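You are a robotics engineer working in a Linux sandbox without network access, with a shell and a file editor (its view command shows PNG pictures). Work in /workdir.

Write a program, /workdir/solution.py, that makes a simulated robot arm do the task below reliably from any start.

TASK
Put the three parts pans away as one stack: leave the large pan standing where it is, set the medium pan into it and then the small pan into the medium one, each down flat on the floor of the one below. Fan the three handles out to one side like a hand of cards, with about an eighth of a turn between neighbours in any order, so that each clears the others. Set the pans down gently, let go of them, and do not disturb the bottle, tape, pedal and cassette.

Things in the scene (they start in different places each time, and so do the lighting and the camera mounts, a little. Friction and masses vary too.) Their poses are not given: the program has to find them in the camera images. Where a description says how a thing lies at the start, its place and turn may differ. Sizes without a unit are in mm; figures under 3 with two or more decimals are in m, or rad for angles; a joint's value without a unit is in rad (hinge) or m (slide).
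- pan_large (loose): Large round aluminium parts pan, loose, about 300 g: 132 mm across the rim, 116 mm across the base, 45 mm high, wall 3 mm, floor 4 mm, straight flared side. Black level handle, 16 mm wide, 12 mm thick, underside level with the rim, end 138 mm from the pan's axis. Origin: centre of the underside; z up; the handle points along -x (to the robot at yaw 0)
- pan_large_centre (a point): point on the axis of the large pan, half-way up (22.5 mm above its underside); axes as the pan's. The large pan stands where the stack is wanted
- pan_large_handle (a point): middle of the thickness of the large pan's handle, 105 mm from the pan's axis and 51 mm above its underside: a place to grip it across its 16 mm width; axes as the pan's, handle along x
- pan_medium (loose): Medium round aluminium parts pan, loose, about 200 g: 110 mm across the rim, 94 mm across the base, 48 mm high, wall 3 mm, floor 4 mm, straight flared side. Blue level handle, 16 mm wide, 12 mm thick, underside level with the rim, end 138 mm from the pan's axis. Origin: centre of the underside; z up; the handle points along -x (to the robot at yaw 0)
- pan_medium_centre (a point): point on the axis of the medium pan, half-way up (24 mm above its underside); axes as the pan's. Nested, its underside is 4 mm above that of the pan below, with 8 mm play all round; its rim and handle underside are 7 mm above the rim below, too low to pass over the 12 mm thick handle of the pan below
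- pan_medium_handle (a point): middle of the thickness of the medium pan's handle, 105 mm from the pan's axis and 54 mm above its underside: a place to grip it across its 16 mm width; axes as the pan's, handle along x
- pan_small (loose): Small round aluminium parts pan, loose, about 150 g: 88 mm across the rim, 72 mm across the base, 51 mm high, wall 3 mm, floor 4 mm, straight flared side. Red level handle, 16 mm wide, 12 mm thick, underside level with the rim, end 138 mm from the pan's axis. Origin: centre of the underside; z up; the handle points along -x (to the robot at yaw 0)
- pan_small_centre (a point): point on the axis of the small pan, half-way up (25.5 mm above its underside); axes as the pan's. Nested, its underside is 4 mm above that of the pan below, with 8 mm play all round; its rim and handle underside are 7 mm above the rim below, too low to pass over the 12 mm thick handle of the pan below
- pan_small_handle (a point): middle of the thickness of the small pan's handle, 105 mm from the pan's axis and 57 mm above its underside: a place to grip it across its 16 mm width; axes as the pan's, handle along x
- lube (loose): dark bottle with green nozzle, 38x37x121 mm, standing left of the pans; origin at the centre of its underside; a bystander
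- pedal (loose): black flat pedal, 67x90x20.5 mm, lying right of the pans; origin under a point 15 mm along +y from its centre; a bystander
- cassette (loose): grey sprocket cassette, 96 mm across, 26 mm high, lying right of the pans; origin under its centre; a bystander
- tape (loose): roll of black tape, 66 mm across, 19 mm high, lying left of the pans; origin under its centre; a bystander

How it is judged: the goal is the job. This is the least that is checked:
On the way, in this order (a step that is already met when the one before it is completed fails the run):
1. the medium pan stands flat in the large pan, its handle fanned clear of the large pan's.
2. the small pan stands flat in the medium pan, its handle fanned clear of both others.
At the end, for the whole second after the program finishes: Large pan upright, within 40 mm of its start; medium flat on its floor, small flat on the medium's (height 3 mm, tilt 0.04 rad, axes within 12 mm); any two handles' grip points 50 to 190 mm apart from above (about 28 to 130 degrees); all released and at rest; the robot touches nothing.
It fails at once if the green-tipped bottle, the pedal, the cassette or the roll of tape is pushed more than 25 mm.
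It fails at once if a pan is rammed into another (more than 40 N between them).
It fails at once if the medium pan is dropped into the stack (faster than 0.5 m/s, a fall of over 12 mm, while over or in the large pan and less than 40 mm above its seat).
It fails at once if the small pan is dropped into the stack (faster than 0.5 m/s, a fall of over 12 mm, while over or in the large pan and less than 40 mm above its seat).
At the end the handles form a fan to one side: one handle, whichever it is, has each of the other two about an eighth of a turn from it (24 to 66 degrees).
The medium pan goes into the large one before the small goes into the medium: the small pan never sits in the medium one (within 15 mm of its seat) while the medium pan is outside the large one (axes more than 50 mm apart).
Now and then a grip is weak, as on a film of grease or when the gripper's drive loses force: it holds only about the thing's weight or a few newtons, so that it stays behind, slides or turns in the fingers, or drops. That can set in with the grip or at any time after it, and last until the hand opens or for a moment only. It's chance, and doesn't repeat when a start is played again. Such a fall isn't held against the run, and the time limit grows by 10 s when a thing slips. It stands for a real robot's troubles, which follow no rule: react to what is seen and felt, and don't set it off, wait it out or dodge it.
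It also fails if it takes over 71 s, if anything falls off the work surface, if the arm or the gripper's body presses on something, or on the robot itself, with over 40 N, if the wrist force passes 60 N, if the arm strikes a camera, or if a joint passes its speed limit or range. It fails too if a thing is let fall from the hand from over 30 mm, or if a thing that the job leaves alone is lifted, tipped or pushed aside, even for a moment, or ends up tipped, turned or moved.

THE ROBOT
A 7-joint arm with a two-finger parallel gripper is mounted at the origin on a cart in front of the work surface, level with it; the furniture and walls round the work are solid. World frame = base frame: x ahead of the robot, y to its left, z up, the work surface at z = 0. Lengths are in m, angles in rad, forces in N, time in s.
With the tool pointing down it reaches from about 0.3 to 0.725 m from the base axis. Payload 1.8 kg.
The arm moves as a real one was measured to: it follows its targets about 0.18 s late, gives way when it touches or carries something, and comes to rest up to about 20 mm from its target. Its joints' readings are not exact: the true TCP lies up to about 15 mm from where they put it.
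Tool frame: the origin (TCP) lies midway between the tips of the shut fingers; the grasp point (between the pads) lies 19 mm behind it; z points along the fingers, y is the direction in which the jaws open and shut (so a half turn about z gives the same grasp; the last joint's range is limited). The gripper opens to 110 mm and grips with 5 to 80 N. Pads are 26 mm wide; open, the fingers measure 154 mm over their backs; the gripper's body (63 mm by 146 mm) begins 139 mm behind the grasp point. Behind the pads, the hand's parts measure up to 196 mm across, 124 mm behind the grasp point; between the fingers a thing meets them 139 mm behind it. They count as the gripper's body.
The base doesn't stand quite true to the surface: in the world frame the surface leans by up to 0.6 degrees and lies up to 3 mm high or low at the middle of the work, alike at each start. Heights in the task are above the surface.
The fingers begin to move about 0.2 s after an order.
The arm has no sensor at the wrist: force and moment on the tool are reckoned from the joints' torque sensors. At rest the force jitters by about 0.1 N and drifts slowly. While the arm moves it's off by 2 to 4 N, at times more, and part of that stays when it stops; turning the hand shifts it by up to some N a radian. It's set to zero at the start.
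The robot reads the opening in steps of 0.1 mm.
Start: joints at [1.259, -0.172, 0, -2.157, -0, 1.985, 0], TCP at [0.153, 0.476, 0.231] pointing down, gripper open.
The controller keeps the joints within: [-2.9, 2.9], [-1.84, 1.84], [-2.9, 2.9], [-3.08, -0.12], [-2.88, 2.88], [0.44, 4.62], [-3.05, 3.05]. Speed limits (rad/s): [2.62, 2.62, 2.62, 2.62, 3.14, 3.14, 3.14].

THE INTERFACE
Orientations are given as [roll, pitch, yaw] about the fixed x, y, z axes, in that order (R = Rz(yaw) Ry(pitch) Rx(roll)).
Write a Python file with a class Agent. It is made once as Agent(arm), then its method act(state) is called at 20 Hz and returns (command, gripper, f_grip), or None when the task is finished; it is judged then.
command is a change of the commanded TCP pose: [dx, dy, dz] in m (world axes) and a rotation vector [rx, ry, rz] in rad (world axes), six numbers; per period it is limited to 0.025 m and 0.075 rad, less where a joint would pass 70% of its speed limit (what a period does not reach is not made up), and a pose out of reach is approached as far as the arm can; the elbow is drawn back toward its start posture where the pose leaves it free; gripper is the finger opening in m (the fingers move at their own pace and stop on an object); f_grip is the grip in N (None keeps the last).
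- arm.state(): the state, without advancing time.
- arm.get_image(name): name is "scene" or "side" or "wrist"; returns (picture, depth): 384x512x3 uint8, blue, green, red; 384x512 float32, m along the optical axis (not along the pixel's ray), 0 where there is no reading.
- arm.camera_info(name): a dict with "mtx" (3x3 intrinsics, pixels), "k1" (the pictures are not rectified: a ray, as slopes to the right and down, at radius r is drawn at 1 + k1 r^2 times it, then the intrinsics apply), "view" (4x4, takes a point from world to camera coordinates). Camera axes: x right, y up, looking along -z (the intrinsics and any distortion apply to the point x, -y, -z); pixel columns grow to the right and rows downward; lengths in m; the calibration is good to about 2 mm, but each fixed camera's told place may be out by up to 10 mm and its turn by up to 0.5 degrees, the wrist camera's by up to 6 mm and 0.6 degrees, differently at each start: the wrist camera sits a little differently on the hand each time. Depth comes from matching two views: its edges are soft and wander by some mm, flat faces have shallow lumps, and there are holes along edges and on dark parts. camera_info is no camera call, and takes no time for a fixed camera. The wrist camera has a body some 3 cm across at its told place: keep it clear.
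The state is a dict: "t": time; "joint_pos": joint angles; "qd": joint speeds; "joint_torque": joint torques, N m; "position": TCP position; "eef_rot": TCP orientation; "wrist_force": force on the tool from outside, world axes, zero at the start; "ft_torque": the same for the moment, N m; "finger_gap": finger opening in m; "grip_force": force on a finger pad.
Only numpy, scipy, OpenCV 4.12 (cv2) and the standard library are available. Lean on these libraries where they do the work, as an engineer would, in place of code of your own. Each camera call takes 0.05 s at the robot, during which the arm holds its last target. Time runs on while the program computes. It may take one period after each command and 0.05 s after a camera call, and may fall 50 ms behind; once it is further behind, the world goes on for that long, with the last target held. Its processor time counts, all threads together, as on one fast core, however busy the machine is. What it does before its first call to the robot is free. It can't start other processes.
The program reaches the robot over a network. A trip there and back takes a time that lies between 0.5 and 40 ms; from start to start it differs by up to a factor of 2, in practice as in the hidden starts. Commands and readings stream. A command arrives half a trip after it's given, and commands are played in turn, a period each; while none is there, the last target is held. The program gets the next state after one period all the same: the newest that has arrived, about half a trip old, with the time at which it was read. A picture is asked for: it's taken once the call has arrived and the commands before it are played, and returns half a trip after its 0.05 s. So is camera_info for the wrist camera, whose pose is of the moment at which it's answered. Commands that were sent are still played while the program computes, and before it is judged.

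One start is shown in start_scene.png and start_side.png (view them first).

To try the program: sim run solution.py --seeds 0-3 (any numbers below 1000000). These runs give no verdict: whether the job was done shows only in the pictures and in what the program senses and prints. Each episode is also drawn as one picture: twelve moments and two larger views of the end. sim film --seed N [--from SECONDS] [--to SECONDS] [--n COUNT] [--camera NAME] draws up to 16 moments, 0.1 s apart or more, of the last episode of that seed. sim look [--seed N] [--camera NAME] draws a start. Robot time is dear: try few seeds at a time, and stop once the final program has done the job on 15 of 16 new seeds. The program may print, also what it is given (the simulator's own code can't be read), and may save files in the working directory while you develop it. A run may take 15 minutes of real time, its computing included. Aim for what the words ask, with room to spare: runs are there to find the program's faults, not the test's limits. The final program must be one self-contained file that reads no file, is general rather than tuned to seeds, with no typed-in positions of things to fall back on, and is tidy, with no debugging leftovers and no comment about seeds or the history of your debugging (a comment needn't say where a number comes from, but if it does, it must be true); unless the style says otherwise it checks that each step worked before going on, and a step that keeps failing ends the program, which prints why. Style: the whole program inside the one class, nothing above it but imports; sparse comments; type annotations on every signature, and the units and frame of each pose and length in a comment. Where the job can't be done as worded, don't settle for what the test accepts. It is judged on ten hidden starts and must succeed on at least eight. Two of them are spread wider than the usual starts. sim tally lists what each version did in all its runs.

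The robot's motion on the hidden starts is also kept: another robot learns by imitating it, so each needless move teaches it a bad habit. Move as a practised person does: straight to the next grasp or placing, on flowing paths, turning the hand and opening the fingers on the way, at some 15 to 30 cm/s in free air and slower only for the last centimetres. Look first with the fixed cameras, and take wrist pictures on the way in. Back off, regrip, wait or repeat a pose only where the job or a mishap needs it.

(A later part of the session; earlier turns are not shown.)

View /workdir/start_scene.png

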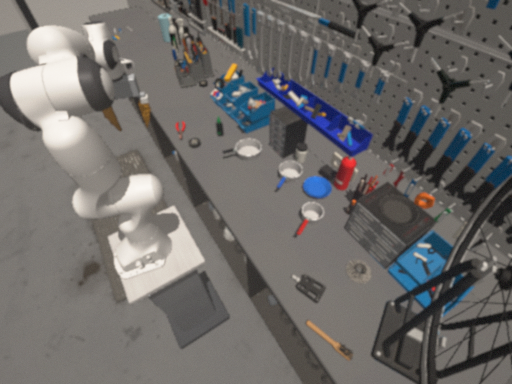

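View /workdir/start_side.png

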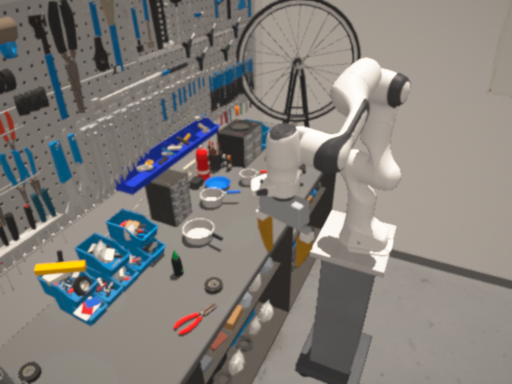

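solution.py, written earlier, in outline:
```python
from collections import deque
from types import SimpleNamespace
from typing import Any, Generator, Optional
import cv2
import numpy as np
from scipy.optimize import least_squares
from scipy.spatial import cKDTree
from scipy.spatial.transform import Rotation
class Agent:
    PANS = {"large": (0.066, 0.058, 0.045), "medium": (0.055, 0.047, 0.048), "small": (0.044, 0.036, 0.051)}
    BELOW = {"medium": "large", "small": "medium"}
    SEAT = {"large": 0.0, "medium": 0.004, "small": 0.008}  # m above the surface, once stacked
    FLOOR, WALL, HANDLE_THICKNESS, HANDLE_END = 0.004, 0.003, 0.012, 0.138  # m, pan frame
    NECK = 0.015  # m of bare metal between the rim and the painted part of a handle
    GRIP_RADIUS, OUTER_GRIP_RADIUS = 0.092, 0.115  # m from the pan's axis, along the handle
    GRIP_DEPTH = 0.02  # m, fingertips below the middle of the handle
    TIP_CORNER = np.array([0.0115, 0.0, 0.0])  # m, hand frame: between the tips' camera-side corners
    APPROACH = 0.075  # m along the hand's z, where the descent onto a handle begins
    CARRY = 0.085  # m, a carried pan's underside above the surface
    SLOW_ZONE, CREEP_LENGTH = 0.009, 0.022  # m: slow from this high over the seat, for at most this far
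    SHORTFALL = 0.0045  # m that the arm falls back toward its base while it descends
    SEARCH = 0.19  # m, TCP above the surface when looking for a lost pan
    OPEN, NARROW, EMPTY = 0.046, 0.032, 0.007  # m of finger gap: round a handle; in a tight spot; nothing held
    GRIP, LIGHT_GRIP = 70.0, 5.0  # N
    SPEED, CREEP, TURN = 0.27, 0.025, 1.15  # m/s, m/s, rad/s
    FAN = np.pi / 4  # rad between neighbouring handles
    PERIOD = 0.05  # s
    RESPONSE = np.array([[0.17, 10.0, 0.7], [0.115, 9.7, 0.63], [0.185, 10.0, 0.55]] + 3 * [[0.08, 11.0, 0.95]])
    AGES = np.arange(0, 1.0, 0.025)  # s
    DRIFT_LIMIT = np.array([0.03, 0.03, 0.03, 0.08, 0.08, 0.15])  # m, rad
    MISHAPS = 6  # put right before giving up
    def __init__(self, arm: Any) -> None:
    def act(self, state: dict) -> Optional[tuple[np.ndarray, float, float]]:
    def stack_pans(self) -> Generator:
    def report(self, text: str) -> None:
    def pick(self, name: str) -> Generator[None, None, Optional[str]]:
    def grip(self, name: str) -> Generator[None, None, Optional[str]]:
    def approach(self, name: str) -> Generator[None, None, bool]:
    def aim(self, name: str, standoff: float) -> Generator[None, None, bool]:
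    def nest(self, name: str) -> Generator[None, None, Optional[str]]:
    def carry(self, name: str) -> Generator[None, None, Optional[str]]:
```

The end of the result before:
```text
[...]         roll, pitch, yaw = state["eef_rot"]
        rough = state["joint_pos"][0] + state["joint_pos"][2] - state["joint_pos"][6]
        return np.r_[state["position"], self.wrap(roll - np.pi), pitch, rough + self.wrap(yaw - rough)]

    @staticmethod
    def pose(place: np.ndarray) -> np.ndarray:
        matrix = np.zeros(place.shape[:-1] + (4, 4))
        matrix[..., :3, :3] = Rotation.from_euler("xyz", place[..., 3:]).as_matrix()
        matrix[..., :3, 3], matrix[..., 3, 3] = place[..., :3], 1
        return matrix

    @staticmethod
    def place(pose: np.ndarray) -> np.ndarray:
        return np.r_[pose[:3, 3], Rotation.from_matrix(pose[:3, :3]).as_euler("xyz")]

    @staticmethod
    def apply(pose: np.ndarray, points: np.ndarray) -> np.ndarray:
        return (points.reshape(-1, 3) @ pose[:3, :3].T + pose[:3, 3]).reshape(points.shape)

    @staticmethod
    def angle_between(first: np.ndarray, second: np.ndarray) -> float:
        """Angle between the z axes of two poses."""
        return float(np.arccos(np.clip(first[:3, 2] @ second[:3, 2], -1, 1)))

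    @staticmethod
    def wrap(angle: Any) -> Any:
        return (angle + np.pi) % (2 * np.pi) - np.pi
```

```bash
cd /workdir && sim run solution.py --seeds 208-215 2>&1 | tail -100
```

View /workdir/pics/film_59_204.png

View /workdir/pics/film_59_200.png

```text
seed 208: ran (18.63 s, 0.12 s of it while the program computed)
  peaks (forces smoothed over 0.04 s; joint_speed as a share of its limit): {'wrist_N': 4.3, 'joint_speed': 0.31}
  printed:
    10.3 s: medium pan nested, 6.3 mm off centre, -0.1 mm from its seat, tilt 0.002 rad, handle 43 degrees from the next
    16.7 s: small pan nested, 2.2 mm off centre, -0.1 mm from its seat, tilt 0.006 rad, handle 43 degrees from the next
    17.3 s: done, the large pan 2 mm from its start
seed 209: ran (16.2 s, 0.13 s of it while the program computed)
  peaks (forces smoothed over 0.04 s; joint_speed as a share of its limit): {'wrist_N': 4.52, 'joint_speed': 0.22}
  printed:
    8.0 s: medium pan nested, 4.8 mm off centre, -0.0 mm from its seat, tilt 0.003 rad, handle 45 degrees from the next
    14.3 s: small pan nested, 3.4 mm off centre, -0.0 mm from its seat, tilt 0.001 rad, handle 43 degrees from the next
    14.9 s: done, the large pan 2 mm from its start
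seed 210: ran (20.87 s, 0.25 s of it while the program computed)
  peaks (forces smoothed over 0.04 s; joint_speed as a share of its limit): {'wrist_N': 3.35, 'joint_speed': 0.47}
  printed:
    8.3 s: medium pan nested, 4.0 mm off centre, -0.1 mm from its seat, tilt 0.002 rad, handle 48 degrees from the next
    12.5 s: the small pan is slipping
    13.1 s: the small pan has to be gripped anew
    18.9 s: small pan nested, 6.7 mm off centre, -0.1 mm from its seat, tilt 0.002 rad, handle 44 degrees from the next
    19.6 s: done, the large pan 6 mm from its start
seed 211: ran (18.95 s, 0.23 s of it while the program computed)
  peaks (forces smoothed over 0.04 s; joint_speed as a share of its limit): {'wrist_N': 4.21, 'joint_speed': 0.53}
  printed:
    5.1 s: the medium pan is slipping
    5.7 s: the medium pan has to be gripped anew
    10.4 s: medium pan nested, 3.3 mm off centre, -0.1 mm from its seat, tilt 0.003 rad, handle 45 degrees from the next
    17.0 s: small pan nested, 7.0 mm off centre, -0.1 mm from its seat, tilt 0.002 rad, handle 46 degrees from the next
    17.6 s: done, the large pan 6 mm from its start
seed 212: ran (18.82 s, 0.1 s of it while the program computed)
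  peaks (forces smoothed over 0.04 s; joint_speed as a share of its limit): {'wrist_N': 3.47, 'joint_speed': 0.31}
  printed:
    10.2 s: medium pan nested, 6.5 mm off centre, -0.1 mm from its seat, tilt 0.002 rad, handle 46 degrees from the next
    16.9 s: small pan nested, 1.8 mm off centre, -0.1 mm from its seat, tilt 0.003 rad, handle 45 degrees from the next
    17.5 s: done, the large pan 5 mm from its start
seed 213: ran (17.33 s, 0.12 s of it while the program computed)
  peaks (forces smoothed over 0.04 s; joint_speed as a share of its limit): {'wrist_N': 4.74, 'joint_speed': 0.25}
  printed:
    7.9 s: medium pan nested, 6.3 mm off centre, -0.1 mm from its seat, tilt 0.003 rad, handle 46 degrees from the next
    15.4 s: small pan nested, 3.8 mm off centre, +0.0 mm from its seat, tilt 0.006 rad, handle 44 degrees from the next
    16.0 s: done, the large pan 6 mm from its start
seed 214: ran (16.04 s, 0.11 s of it while the program computed)
  peaks (forces smoothed over 0.04 s; joint_speed as a share of its limit): {'wrist_N': 5.16, 'joint_speed': 0.37}
  printed:
    8.5 s: medium pan nested, 4.4 mm off centre, -0.1 mm from its seat, tilt 0.004 rad, handle 45 degrees from the next
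    14.1 s: small pan nested, 4.3 mm off centre, -0.1 mm from its seat, tilt 0.004 rad, handle 46 degrees from the next
    14.7 s: done, the large pan 2 mm from its start
seed 215: ran (17.88 s, 0.11 s of it while the program computed)
  peaks (forces smoothed over 0.04 s; joint_speed as a share of its limit): {'wrist_N': 4.24, 'joint_speed': 0.48}
  printed:
    9.2 s: medium pan nested, 6.3 mm off centre, +0.0 mm from its seat, tilt 0.006 rad, handle 47 degrees from the next
    16.0 s: small pan nested, 3.2 mm off centre, +0.0 mm from its seat, tilt 0.006 rad, handle 44 degrees from the next
    16.6 s: done, the large pan 6 mm from its start
seed 208 drawn, picture: /workdir/pics/film_67_208.png
seed 209 drawn, picture: /workdir/pics/film_67_209.png
seed 210 drawn, picture: /workdir/pics/film_67_210.png
seed 211 drawn, picture: /workdir/pics/film_67_211.png
seed 212 drawn, picture: /workdir/pics/film_67_212.png
seed 213 drawn, picture: /workdir/pics/film_67_213.png
seed 214 drawn, picture: /workdir/pics/film_67_214.png
seed 215 drawn, picture: /workdir/pics/film_67_215.png
8 run
```

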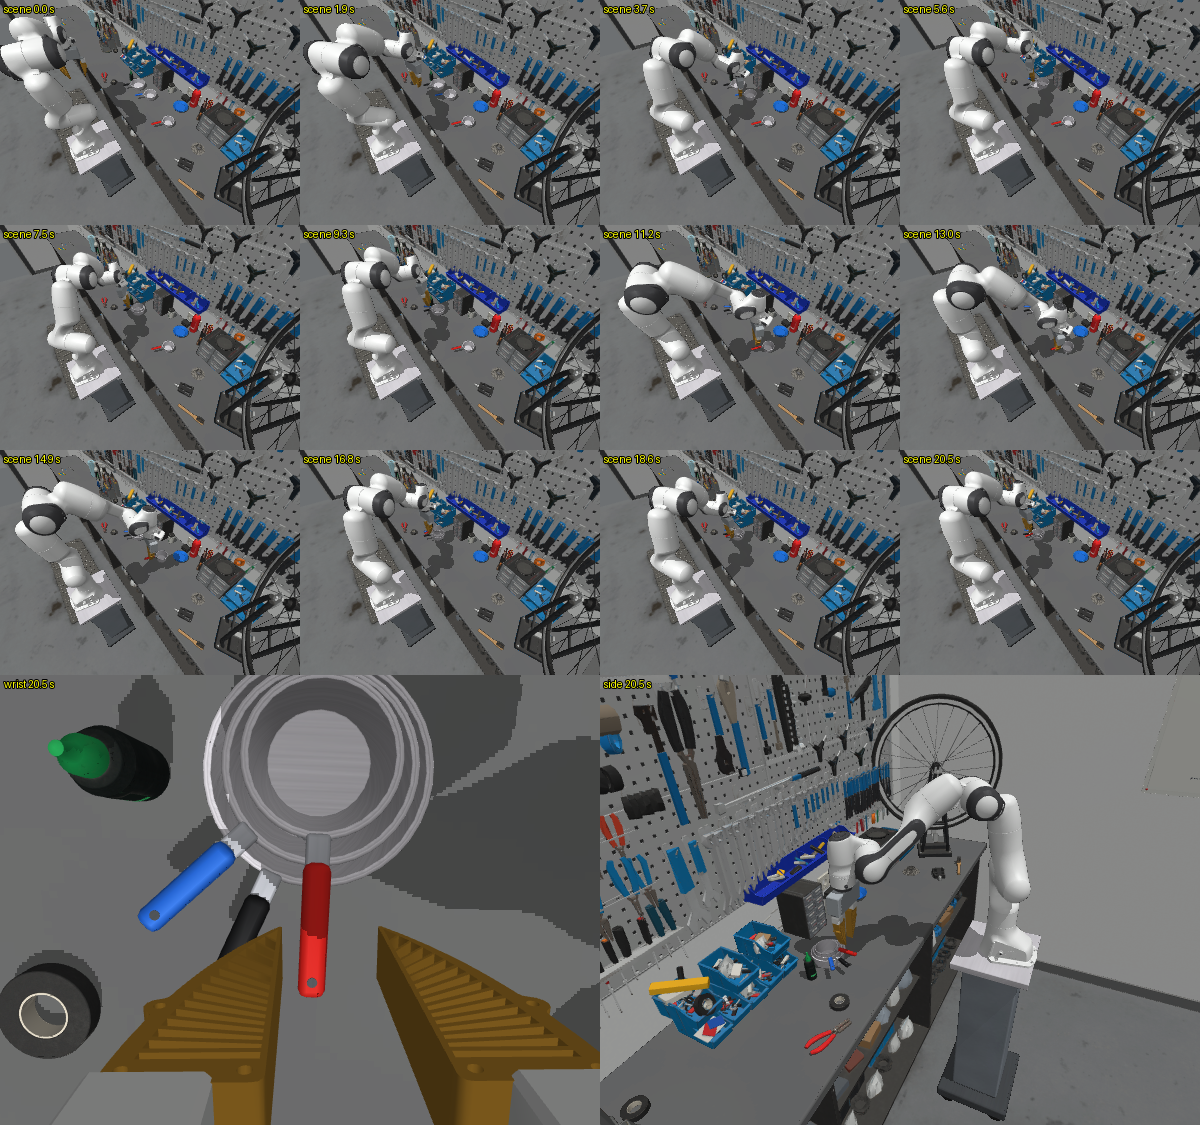

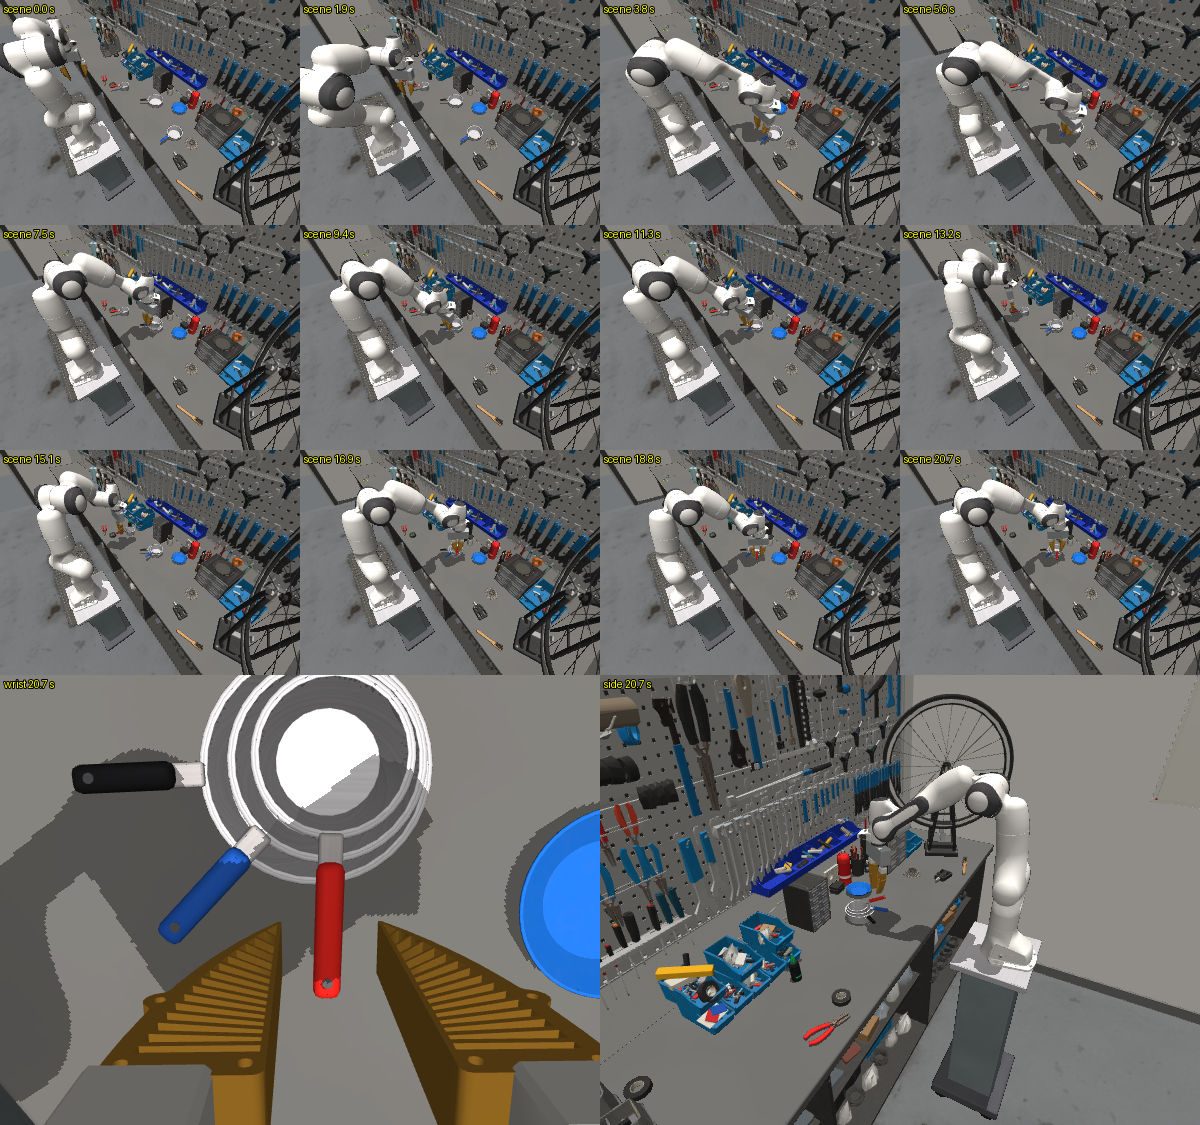

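```bash
cd /workdir && cat > ends.py <<'E'
import sys,glob,cv2,numpy as np,re
ims=[]
for s in sys.argv[2:]:
    f=max(glob.glob(f'pics/film_*_{s}.png'),key=lambda p:int(re.search(r'film_(\d+)_',p).group(1)))
    im=cv2.imread(f)[675:,:600]
    im=cv2.resize(im,(400,300),interpolation=cv2.INTER_AREA)
    cv2.putText(im,s,(5,290),0,0.8,(0,255,255),2); ims.append(im)
while len(ims)%4: ims.append(ims[0]*0)
cv2.imwrite(sys.argv[1],np.vstack([np.hstack(ims[i:i+4]) for i in range(0,len(ims),4)]))
E
python3 ends.py ends.png $(seq 200 215); python3 ends.py ends_old.png $(seq 100 107) $(seq 10 19); cat dbg.py; cat off.py; ls data | head -80; ls pics | wc -l
```

View /workdir/ends.png

View /workdir/ends_old.png

```text
import sys,pickle,numpy as np,os
sys.path.insert(0,'/workdir')
import solution
np.set_printoptions(precision=1,suppress=True,linewidth=200)
S=np.array([1e3]*3+[57.3]*3)
class Agent(solution.Agent):
    VERB=False
    def __init__(s,arm):
        super().__init__(arm); s.log=[]; s.pics=[]
    def act(s,st):
        r=super().act(st)
        s.log.append((st,s.reference(s.clock),s.targets[-1][1],s.hand_place(st),s.opening,s.force))
        if r is None:
            print('id',s.tag); pickle.dump((s.log,s.pics,s.mount,s.lens,s.clutter),open(f'/workdir/data/r_{s.tag}.pkl','wb'))
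        return r
    def survey(s):
        super().survey(); s.tag='%03d'%(abs(s.pans['large'][1,3])*1e3)+'_%03d'%(abs(s.pans['small'][1,3])*1e3)
        print({n:(s.place(p)*S)[[0,1,5]] for n,p in s.pans.items()})
    def make_view(s,im,d,b,a):
        s.pics.append((im,d.astype(np.float16),b,a)); return super().make_view(im,d,b,a)
    def fit(s,name,view,g,standing=False,starts=1):
        p=super().fit(name,view,g,standing,starts)
        if s.VERB: print(f"  {s.state['t']:.2f} fit {name}",None if p is None else f"{s.place(p)*S} hand {s.place(np.linalg.inv(view.hand)@p)*S} {np.ravel(s.support(name,view,p[None]))*100}")
        return p
import os; os.environ['OPENBLAS_NUM_THREADS']='1'
import pickle,time,numpy as np,cv2
from solution import Agent
np.set_printoptions(precision=1,suppress=True,linewidth=200)
class Arm:
    def __init__(s,d): s.d=d
    def get_image(s,n): return s.d[n][0]
    def camera_info(s,n): return s.d[n][1]
    def state(s): return s.d['st']
def mk(k):
    d=pickle.load(open(f'data/p{k}.pkl','rb')); a=Agent(Arm(d)); a.state=d['st']; a.origin=a.hand_place(d['st'])
    t=time.process_time(); a.survey(); t1=time.process_time(); a.calibrate_wrist_camera(); 
    print(k,'t',round(t1-t,3),round(time.process_time()-t1,3),'mount corr',(a.mount[:3,3]-[.081,.0163,.2198])*1e3,len(a.clutter),[ (a.place(p)*[1e3,1e3,0,0,0,57.3])[[0,1,5]] for p in a.pans.values()], a.choose_fan('medium'))
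    return a
S=np.array([1e3]*3+[57.3]*3)
if __name__=='__main__':
  for k in range(6): mk(k)
  for k,f in((2,'0.322'),(0,'0.296')):
    a=mk(k); log,pics=pickle.load(open(f'data/e_{f}.pkl','rb'))
    held=False
    for tag,(im,d),info,t0,t1,t2 in pics[1:]:
        t=time.process_time(); v=a.make_view(im,d,t0,t1); ta=time.process_time()-t
        if held: a.pans['medium']=v.hand@a.in_hand
        t=time.process_time(); ok=a.locate('medium',v); tb=time.process_time()-t
        a.in_hand=np.linalg.inv(v.hand)@a.pans['medium']
        if tag=='closed': held=True
        if tag=='touch': held=False
        t=time.process_time(); ok2=a.locate('large',a.without('medium',v),True); tc=time.process_time()-t
        print(f'{tag:7s}',np.array([ta,tb,tc])*1e3,round(a.table*1e3,1),ok,a.place(a.in_hand if held else a.pans['medium'])*S,np.ravel(a.support('medium',v,a.pans['medium'][None]))*100,ok2,a.place(a.pans['large'])*S if ok2 else '',np.ravel(a.support('large',v,a.pans['large'][None]))*100)
    print(a.seating('medium'))
    t=time.process_time();a.pans['medium'][0,3]+=.1;g=a.guesses_from_handle('medium',v);p=a.fit('medium',v,g,starts=4);print(len(g),a.place(p)*S,time.process_time()-t)
e_0.296.pkl
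e_0.322.pkl
p0.pkl
p1.pkl
p2.pkl
p3.pkl
p4.pkl
p5.pkl
r_032_145.pkl
r_145_307.pkl
r_149_069.pkl
r_209_049.pkl
r_239_028.pkl
r_254_259.pkl
side.pk
61
```

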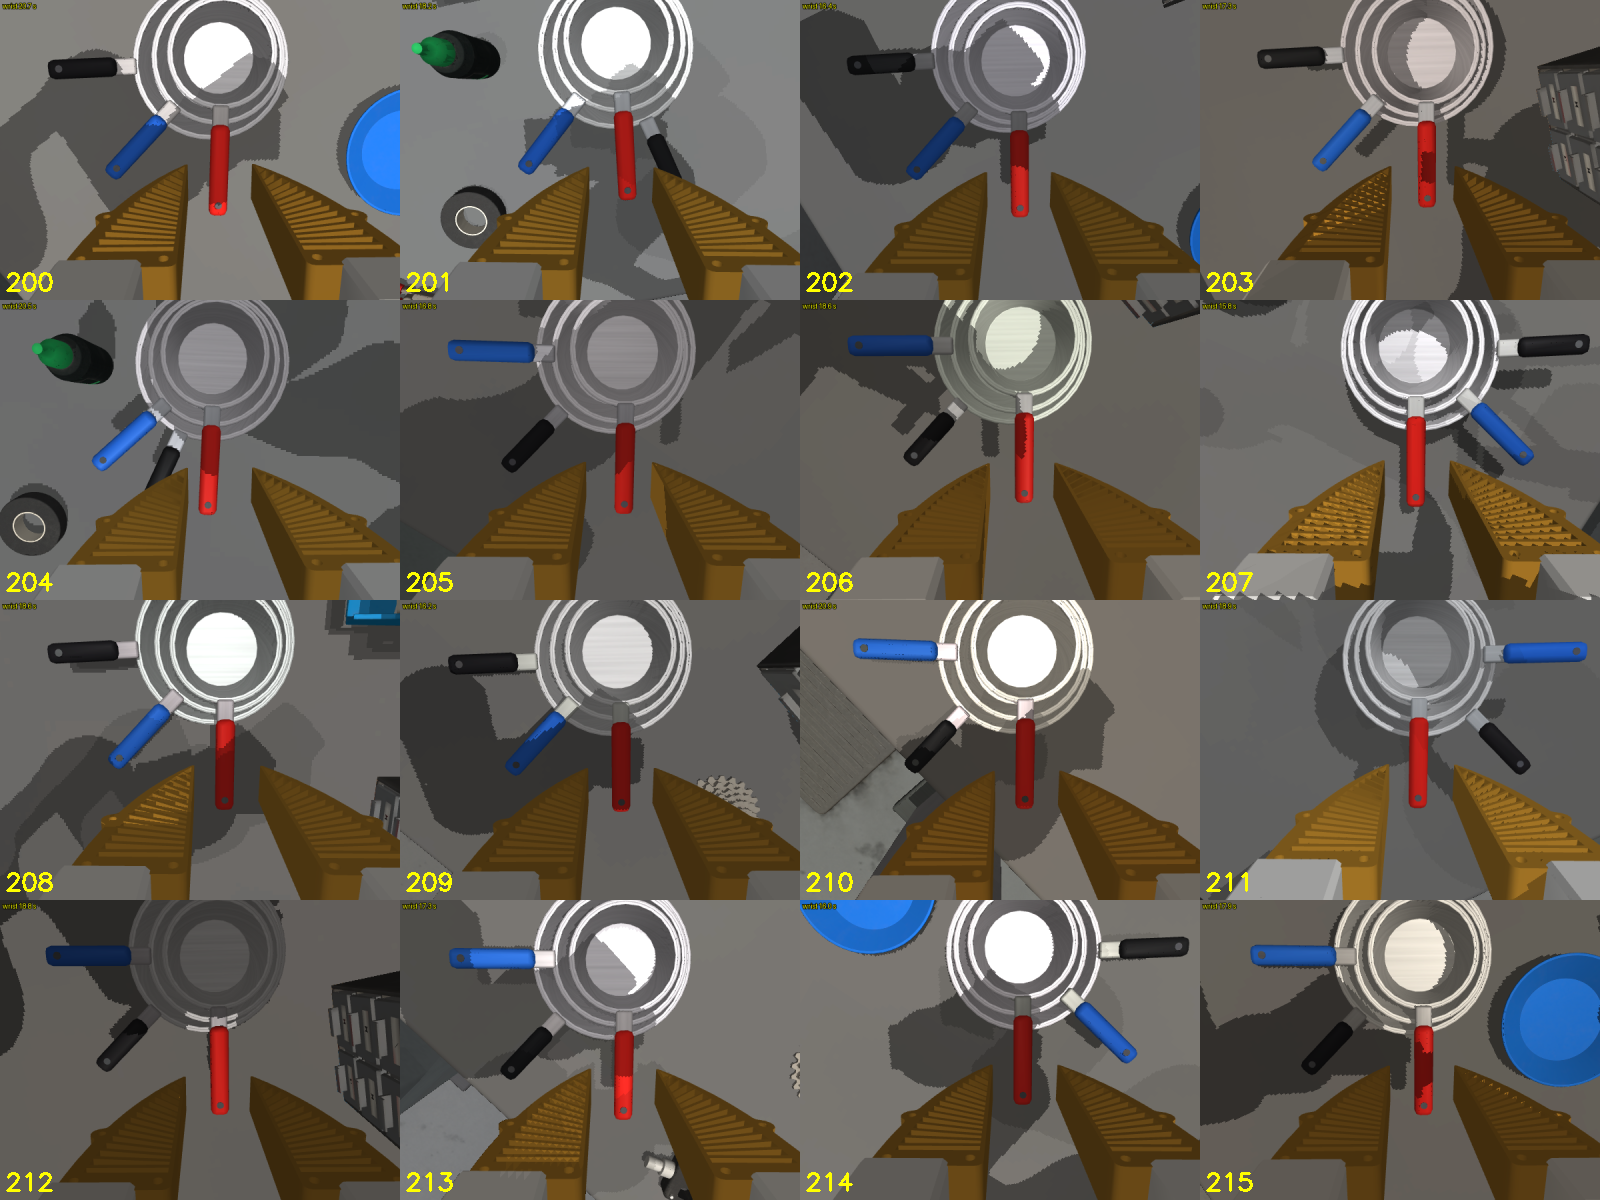

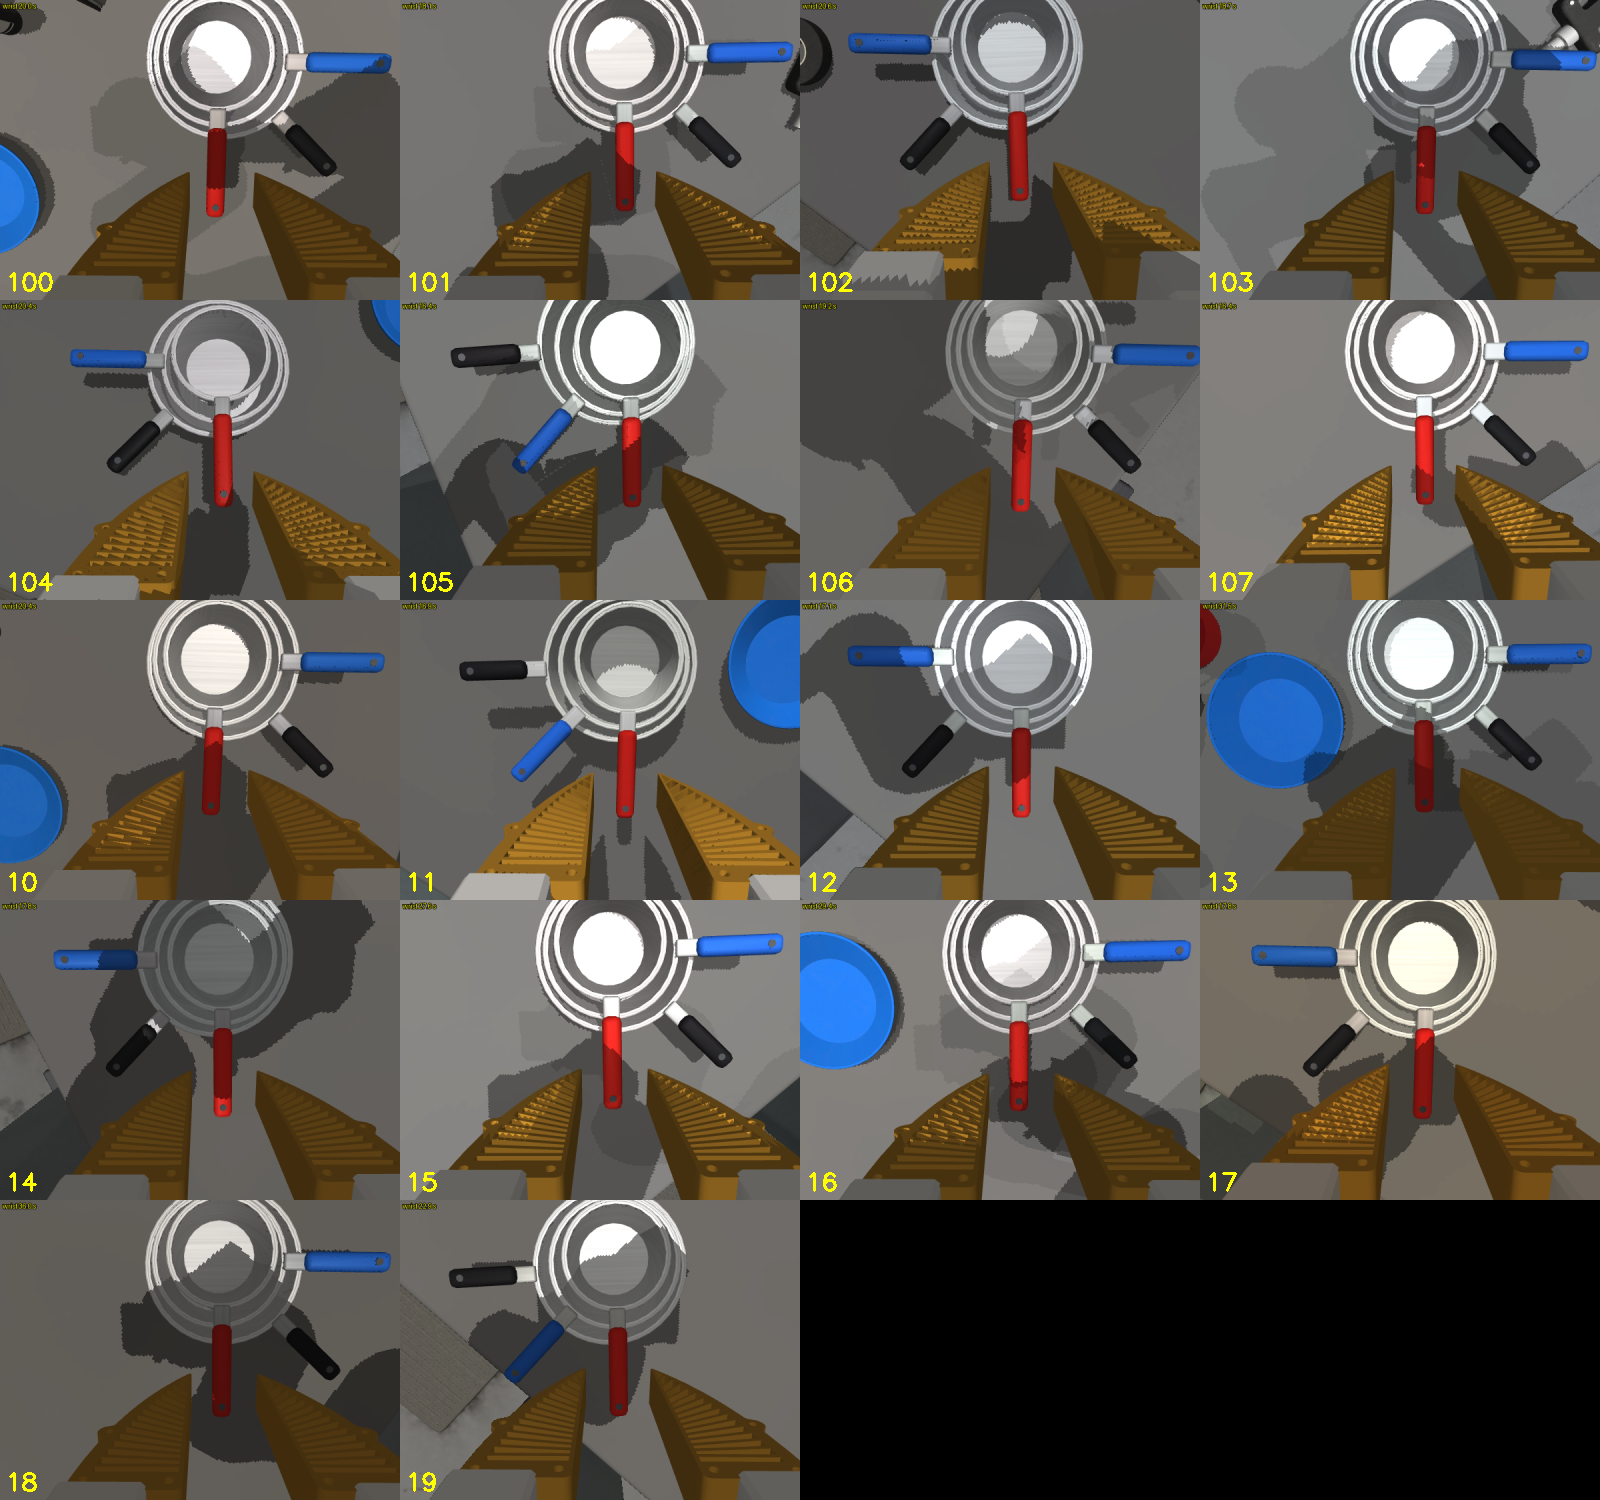

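```bash
cd /workdir && mkdir -p starts && cat > grab.py <<'E'
import pickle,os
class Agent:
    def __init__(s,arm): s.arm=arm
    def act(s,st):
        d={n:(s.arm.get_image(n),s.arm.camera_info(n)) for n in('scene','side','wrist')}; d['st']=st
        k=len(os.listdir('/workdir/starts')); import time
        tag='%06d'%(int(d['scene'][0][0].astype('int64').sum())%1000000)
        pickle.dump(d,open(f'/workdir/starts/{tag}.pkl','wb')); print('tag',tag)
        return None
E
cp solution.py v_before_handle.py
sim run grab.py --seeds 200-215 2>&1 | grep -E "^seed .*:|tag" | paste - - | awk '{print $2,$NF}' | tr -d : | tee tags.txt; ls pics | grep -E "_104|_105"; sim tally | tail -30
```

```text
200 520996
201 133533
202 807049
203 918522
204 342259
205 814649
206 941623
207 922035
208 028165
209 027063
210 297253
211 757932
212 164676
213 928813
214 054853
215 608876
film_45_104.png
film_45_105.png
version 1, probe.py: 6 runs, on seeds 0-5; peak wrist force 0 N, highest fall 0 mm, largest shift of a thing to be left alone 0 mm
version 2, exp1.py: 2 runs, on seeds 0-1; peak wrist force 9 N, highest fall 2 mm, largest shift of a thing to be left alone 0 mm
version 3, dbg.py: 6 runs, on seeds 0-4; peak wrist force 4 N, highest fall 0 mm, largest shift of a thing to be left alone 6 mm
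version 4, inj.py: 19 runs, on seeds 2-5,12-13,15-16,18; peak wrist force 20 N, highest fall 54 mm, largest shift of a thing to be left alone 70 mm
version 5, dbg.py: 10 runs, on seeds 10-19; peak wrist force 5 N, highest fall 0 mm, largest shift of a thing to be left alone 18 mm
version 6, solution.py: 8 runs, on seeds 100-107; peak wrist force 6 N, highest fall 0 mm, largest shift of a thing to be left alone 0 mm
version 7, solution.py as it stands: 16 runs, on seeds 200-215; peak wrist force 6 N, highest fall 0 mm, largest shift of a thing to be left alone 23 mm
version 8, grab.py: 16 runs, on seeds 200-215; peak wrist force 0 N, highest fall 0 mm, largest shift of a thing to be left alone 0 mm
```

```bash
cd /workdir && sim tally --help 2>&1 | head; cat > det.py <<'E'
import os; os.environ['OPENBLAS_NUM_THREADS']='1'
import pickle,numpy as np,cv2,sys,time
from solution import Agent
class Arm:
    def __init__(s,d): s.d=d
    def get_image(s,n): return s.d[n][0]
    def camera_info(s,n): return s.d[n][1]
    def state(s): return s.d['st']
tags=[l.split() for l in open('tags.txt')]
def load(t):
    d=pickle.load(open(t,'rb')); a=Agent(Arm(d)); a.state=d['st']; a.origin=a.hand_place(d['st']); return a,d
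if __name__=='__main__':
  ims=[]
  for seed,t in tags:
    a,d=load(f'starts/{t}.pkl'); t0=time.process_time(); a.survey(); dt=time.process_time()-t0
    f=a.detect('scene')[0]; g=a.detect('side')[0]
    print(seed,round(dt,3),*[f"{n[0]} {f[n][0]:.2f} {np.degrees(a.place(f[n][1])[5]):5.0f} | {g[n][0]:.2f} {np.degrees(a.place(g[n][1])[5]):5.0f} d{np.linalg.norm((f[n][1]-g[n][1])[:2,3])*1e3:4.0f}   " for n in f])
    (im,dep),info=d['scene']
    c=a.project(a.pans['large'][:3,3][None],info['view'],info)[0][0].astype(int)
    x0,y0=c[0]-45,c[1]-40
    crop=cv2.resize(im[y0:y0+75,x0:x0+100],None,fx=4,fy=4,interpolation=cv2.INTER_CUBIC)
    for n in a.pans:
        px=a.project(a.apply(a.pans[n],a.outlines[n].handle+[0,0,.012]),info['view'],info)[0]
        for p in px: cv2.circle(crop,tuple(((p-[x0,y0]+.5)*4).astype(int).tolist()),1,(0,255,255),-1)
    cv2.putText(crop,seed,(5,290),0,0.8,(0,255,255),2); ims.append(crop)
  for k in range(0,len(ims),16):
    b=ims[k:k+16]
    while len(b)%4: b.append(b[0]*0)
    cv2.imwrite(f'det{k//16}.png',np.vstack([np.hstack(b[i:i+4]) for i in range(0,len(b),4)]))
E
python3 det.py
```

View /workdir/det0.png

View /workdir/pics/film_45_104.png

```text
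usage: sim tally [-h] [program]

positional arguments:
  program

options:
  -h, --help  show this help message and exit
200 0.12 l 0.69   -30 | 0.54   -30 d  30    m 0.75     2 | 0.03  -148 d 672    s 0.66   -22 | 0.63   -16 d  23   
201 0.119 l 0.61   -98 | 0.50     8 d  30    m 0.72   -16 | 0.14  -142 d 584    s 0.69     8 | 0.56    12 d  22   
202 0.121 l 0.64   -22 | 0.53   -18 d  49    m 0.73     8 | 0.02  -104 d 282    s 0.69    30 | 0.14    42 d  42   
203 0.119 l 0.61   -16 | 0.58   -12 d  23    m 0.77   -12 | 0.04  -112 d 468    s 0.77    -8 | 0.58    -2 d  16   
204 0.118 l 0.64   -90 | 0.42   -96 d  46    m 0.78   -26 | 0.38   -24 d  41    s 0.82   -22 | 0.01  -162 d 365   
205 0.113 l 0.69   -10 | 0.19  -152 d 334    m 0.77   -30 | 0.53   -28 d  21    s 0.66    -4 | 0.65     6 d  24   
206 0.122 l 0.63     2 | 0.57     8 d  13    m 0.64    46 | 0.49    54 d  11    s 0.79    32 | 0.04   148 d 519   
207 0.112 l 0.66    26 | 0.27  -118 d 519    m 0.67   -14 | 0.60    -8 d  39    s 0.64    -2 | 0.37     4 d  36   
208 0.102 l 0.60     0 | 0.52     4 d  13    m 0.80    12 | 0.12  -158 d 732    s 0.74    58 | 0.59    64 d   4   
209 0.104 l 0.72   -44 | 0.09   174 d 519    m 0.68    -4 | 0.76    -2 d   9    s 0.71    50 | 0.39    58 d   7   
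210 0.107 l 0.63     2 | 0.56    10 d  17    m 0.81   -12 | 0.00   178 d  11    s 0.81    42 | 0.08    -6 d 540   
211 0.116 l 0.54    14 | 0.47    18 d  33    m 0.76    22 | 0.01  -158 d 451    s 0.66   -36 | 0.51   -36 d  20   
212 0.12 l 0.52    34 | 0.56    34 d  34    m 0.79   -24 | 0.01  -114 d 692    s 0.65    12 | 0.17    12 d  24   
213 0.115 l 0.67     2 | 0.24  -150 d 353    m 0.61   -40 | 0.56   -34 d  15    s 0.51    34 | 0.63    40 d  23   
214 0.117 l 0.62    38 | 0.09   124 d 129    m 0.59   -48 | 0.64   -40 d  39    s 0.82   -30 | 0.36   -28 d  31   
215 0.12 l 0.63    18 | 0.37    22 d  27    m 0.77     6 | 0.08   170 d 344    s 0.60    -2 | 0.58     6 d  15
```

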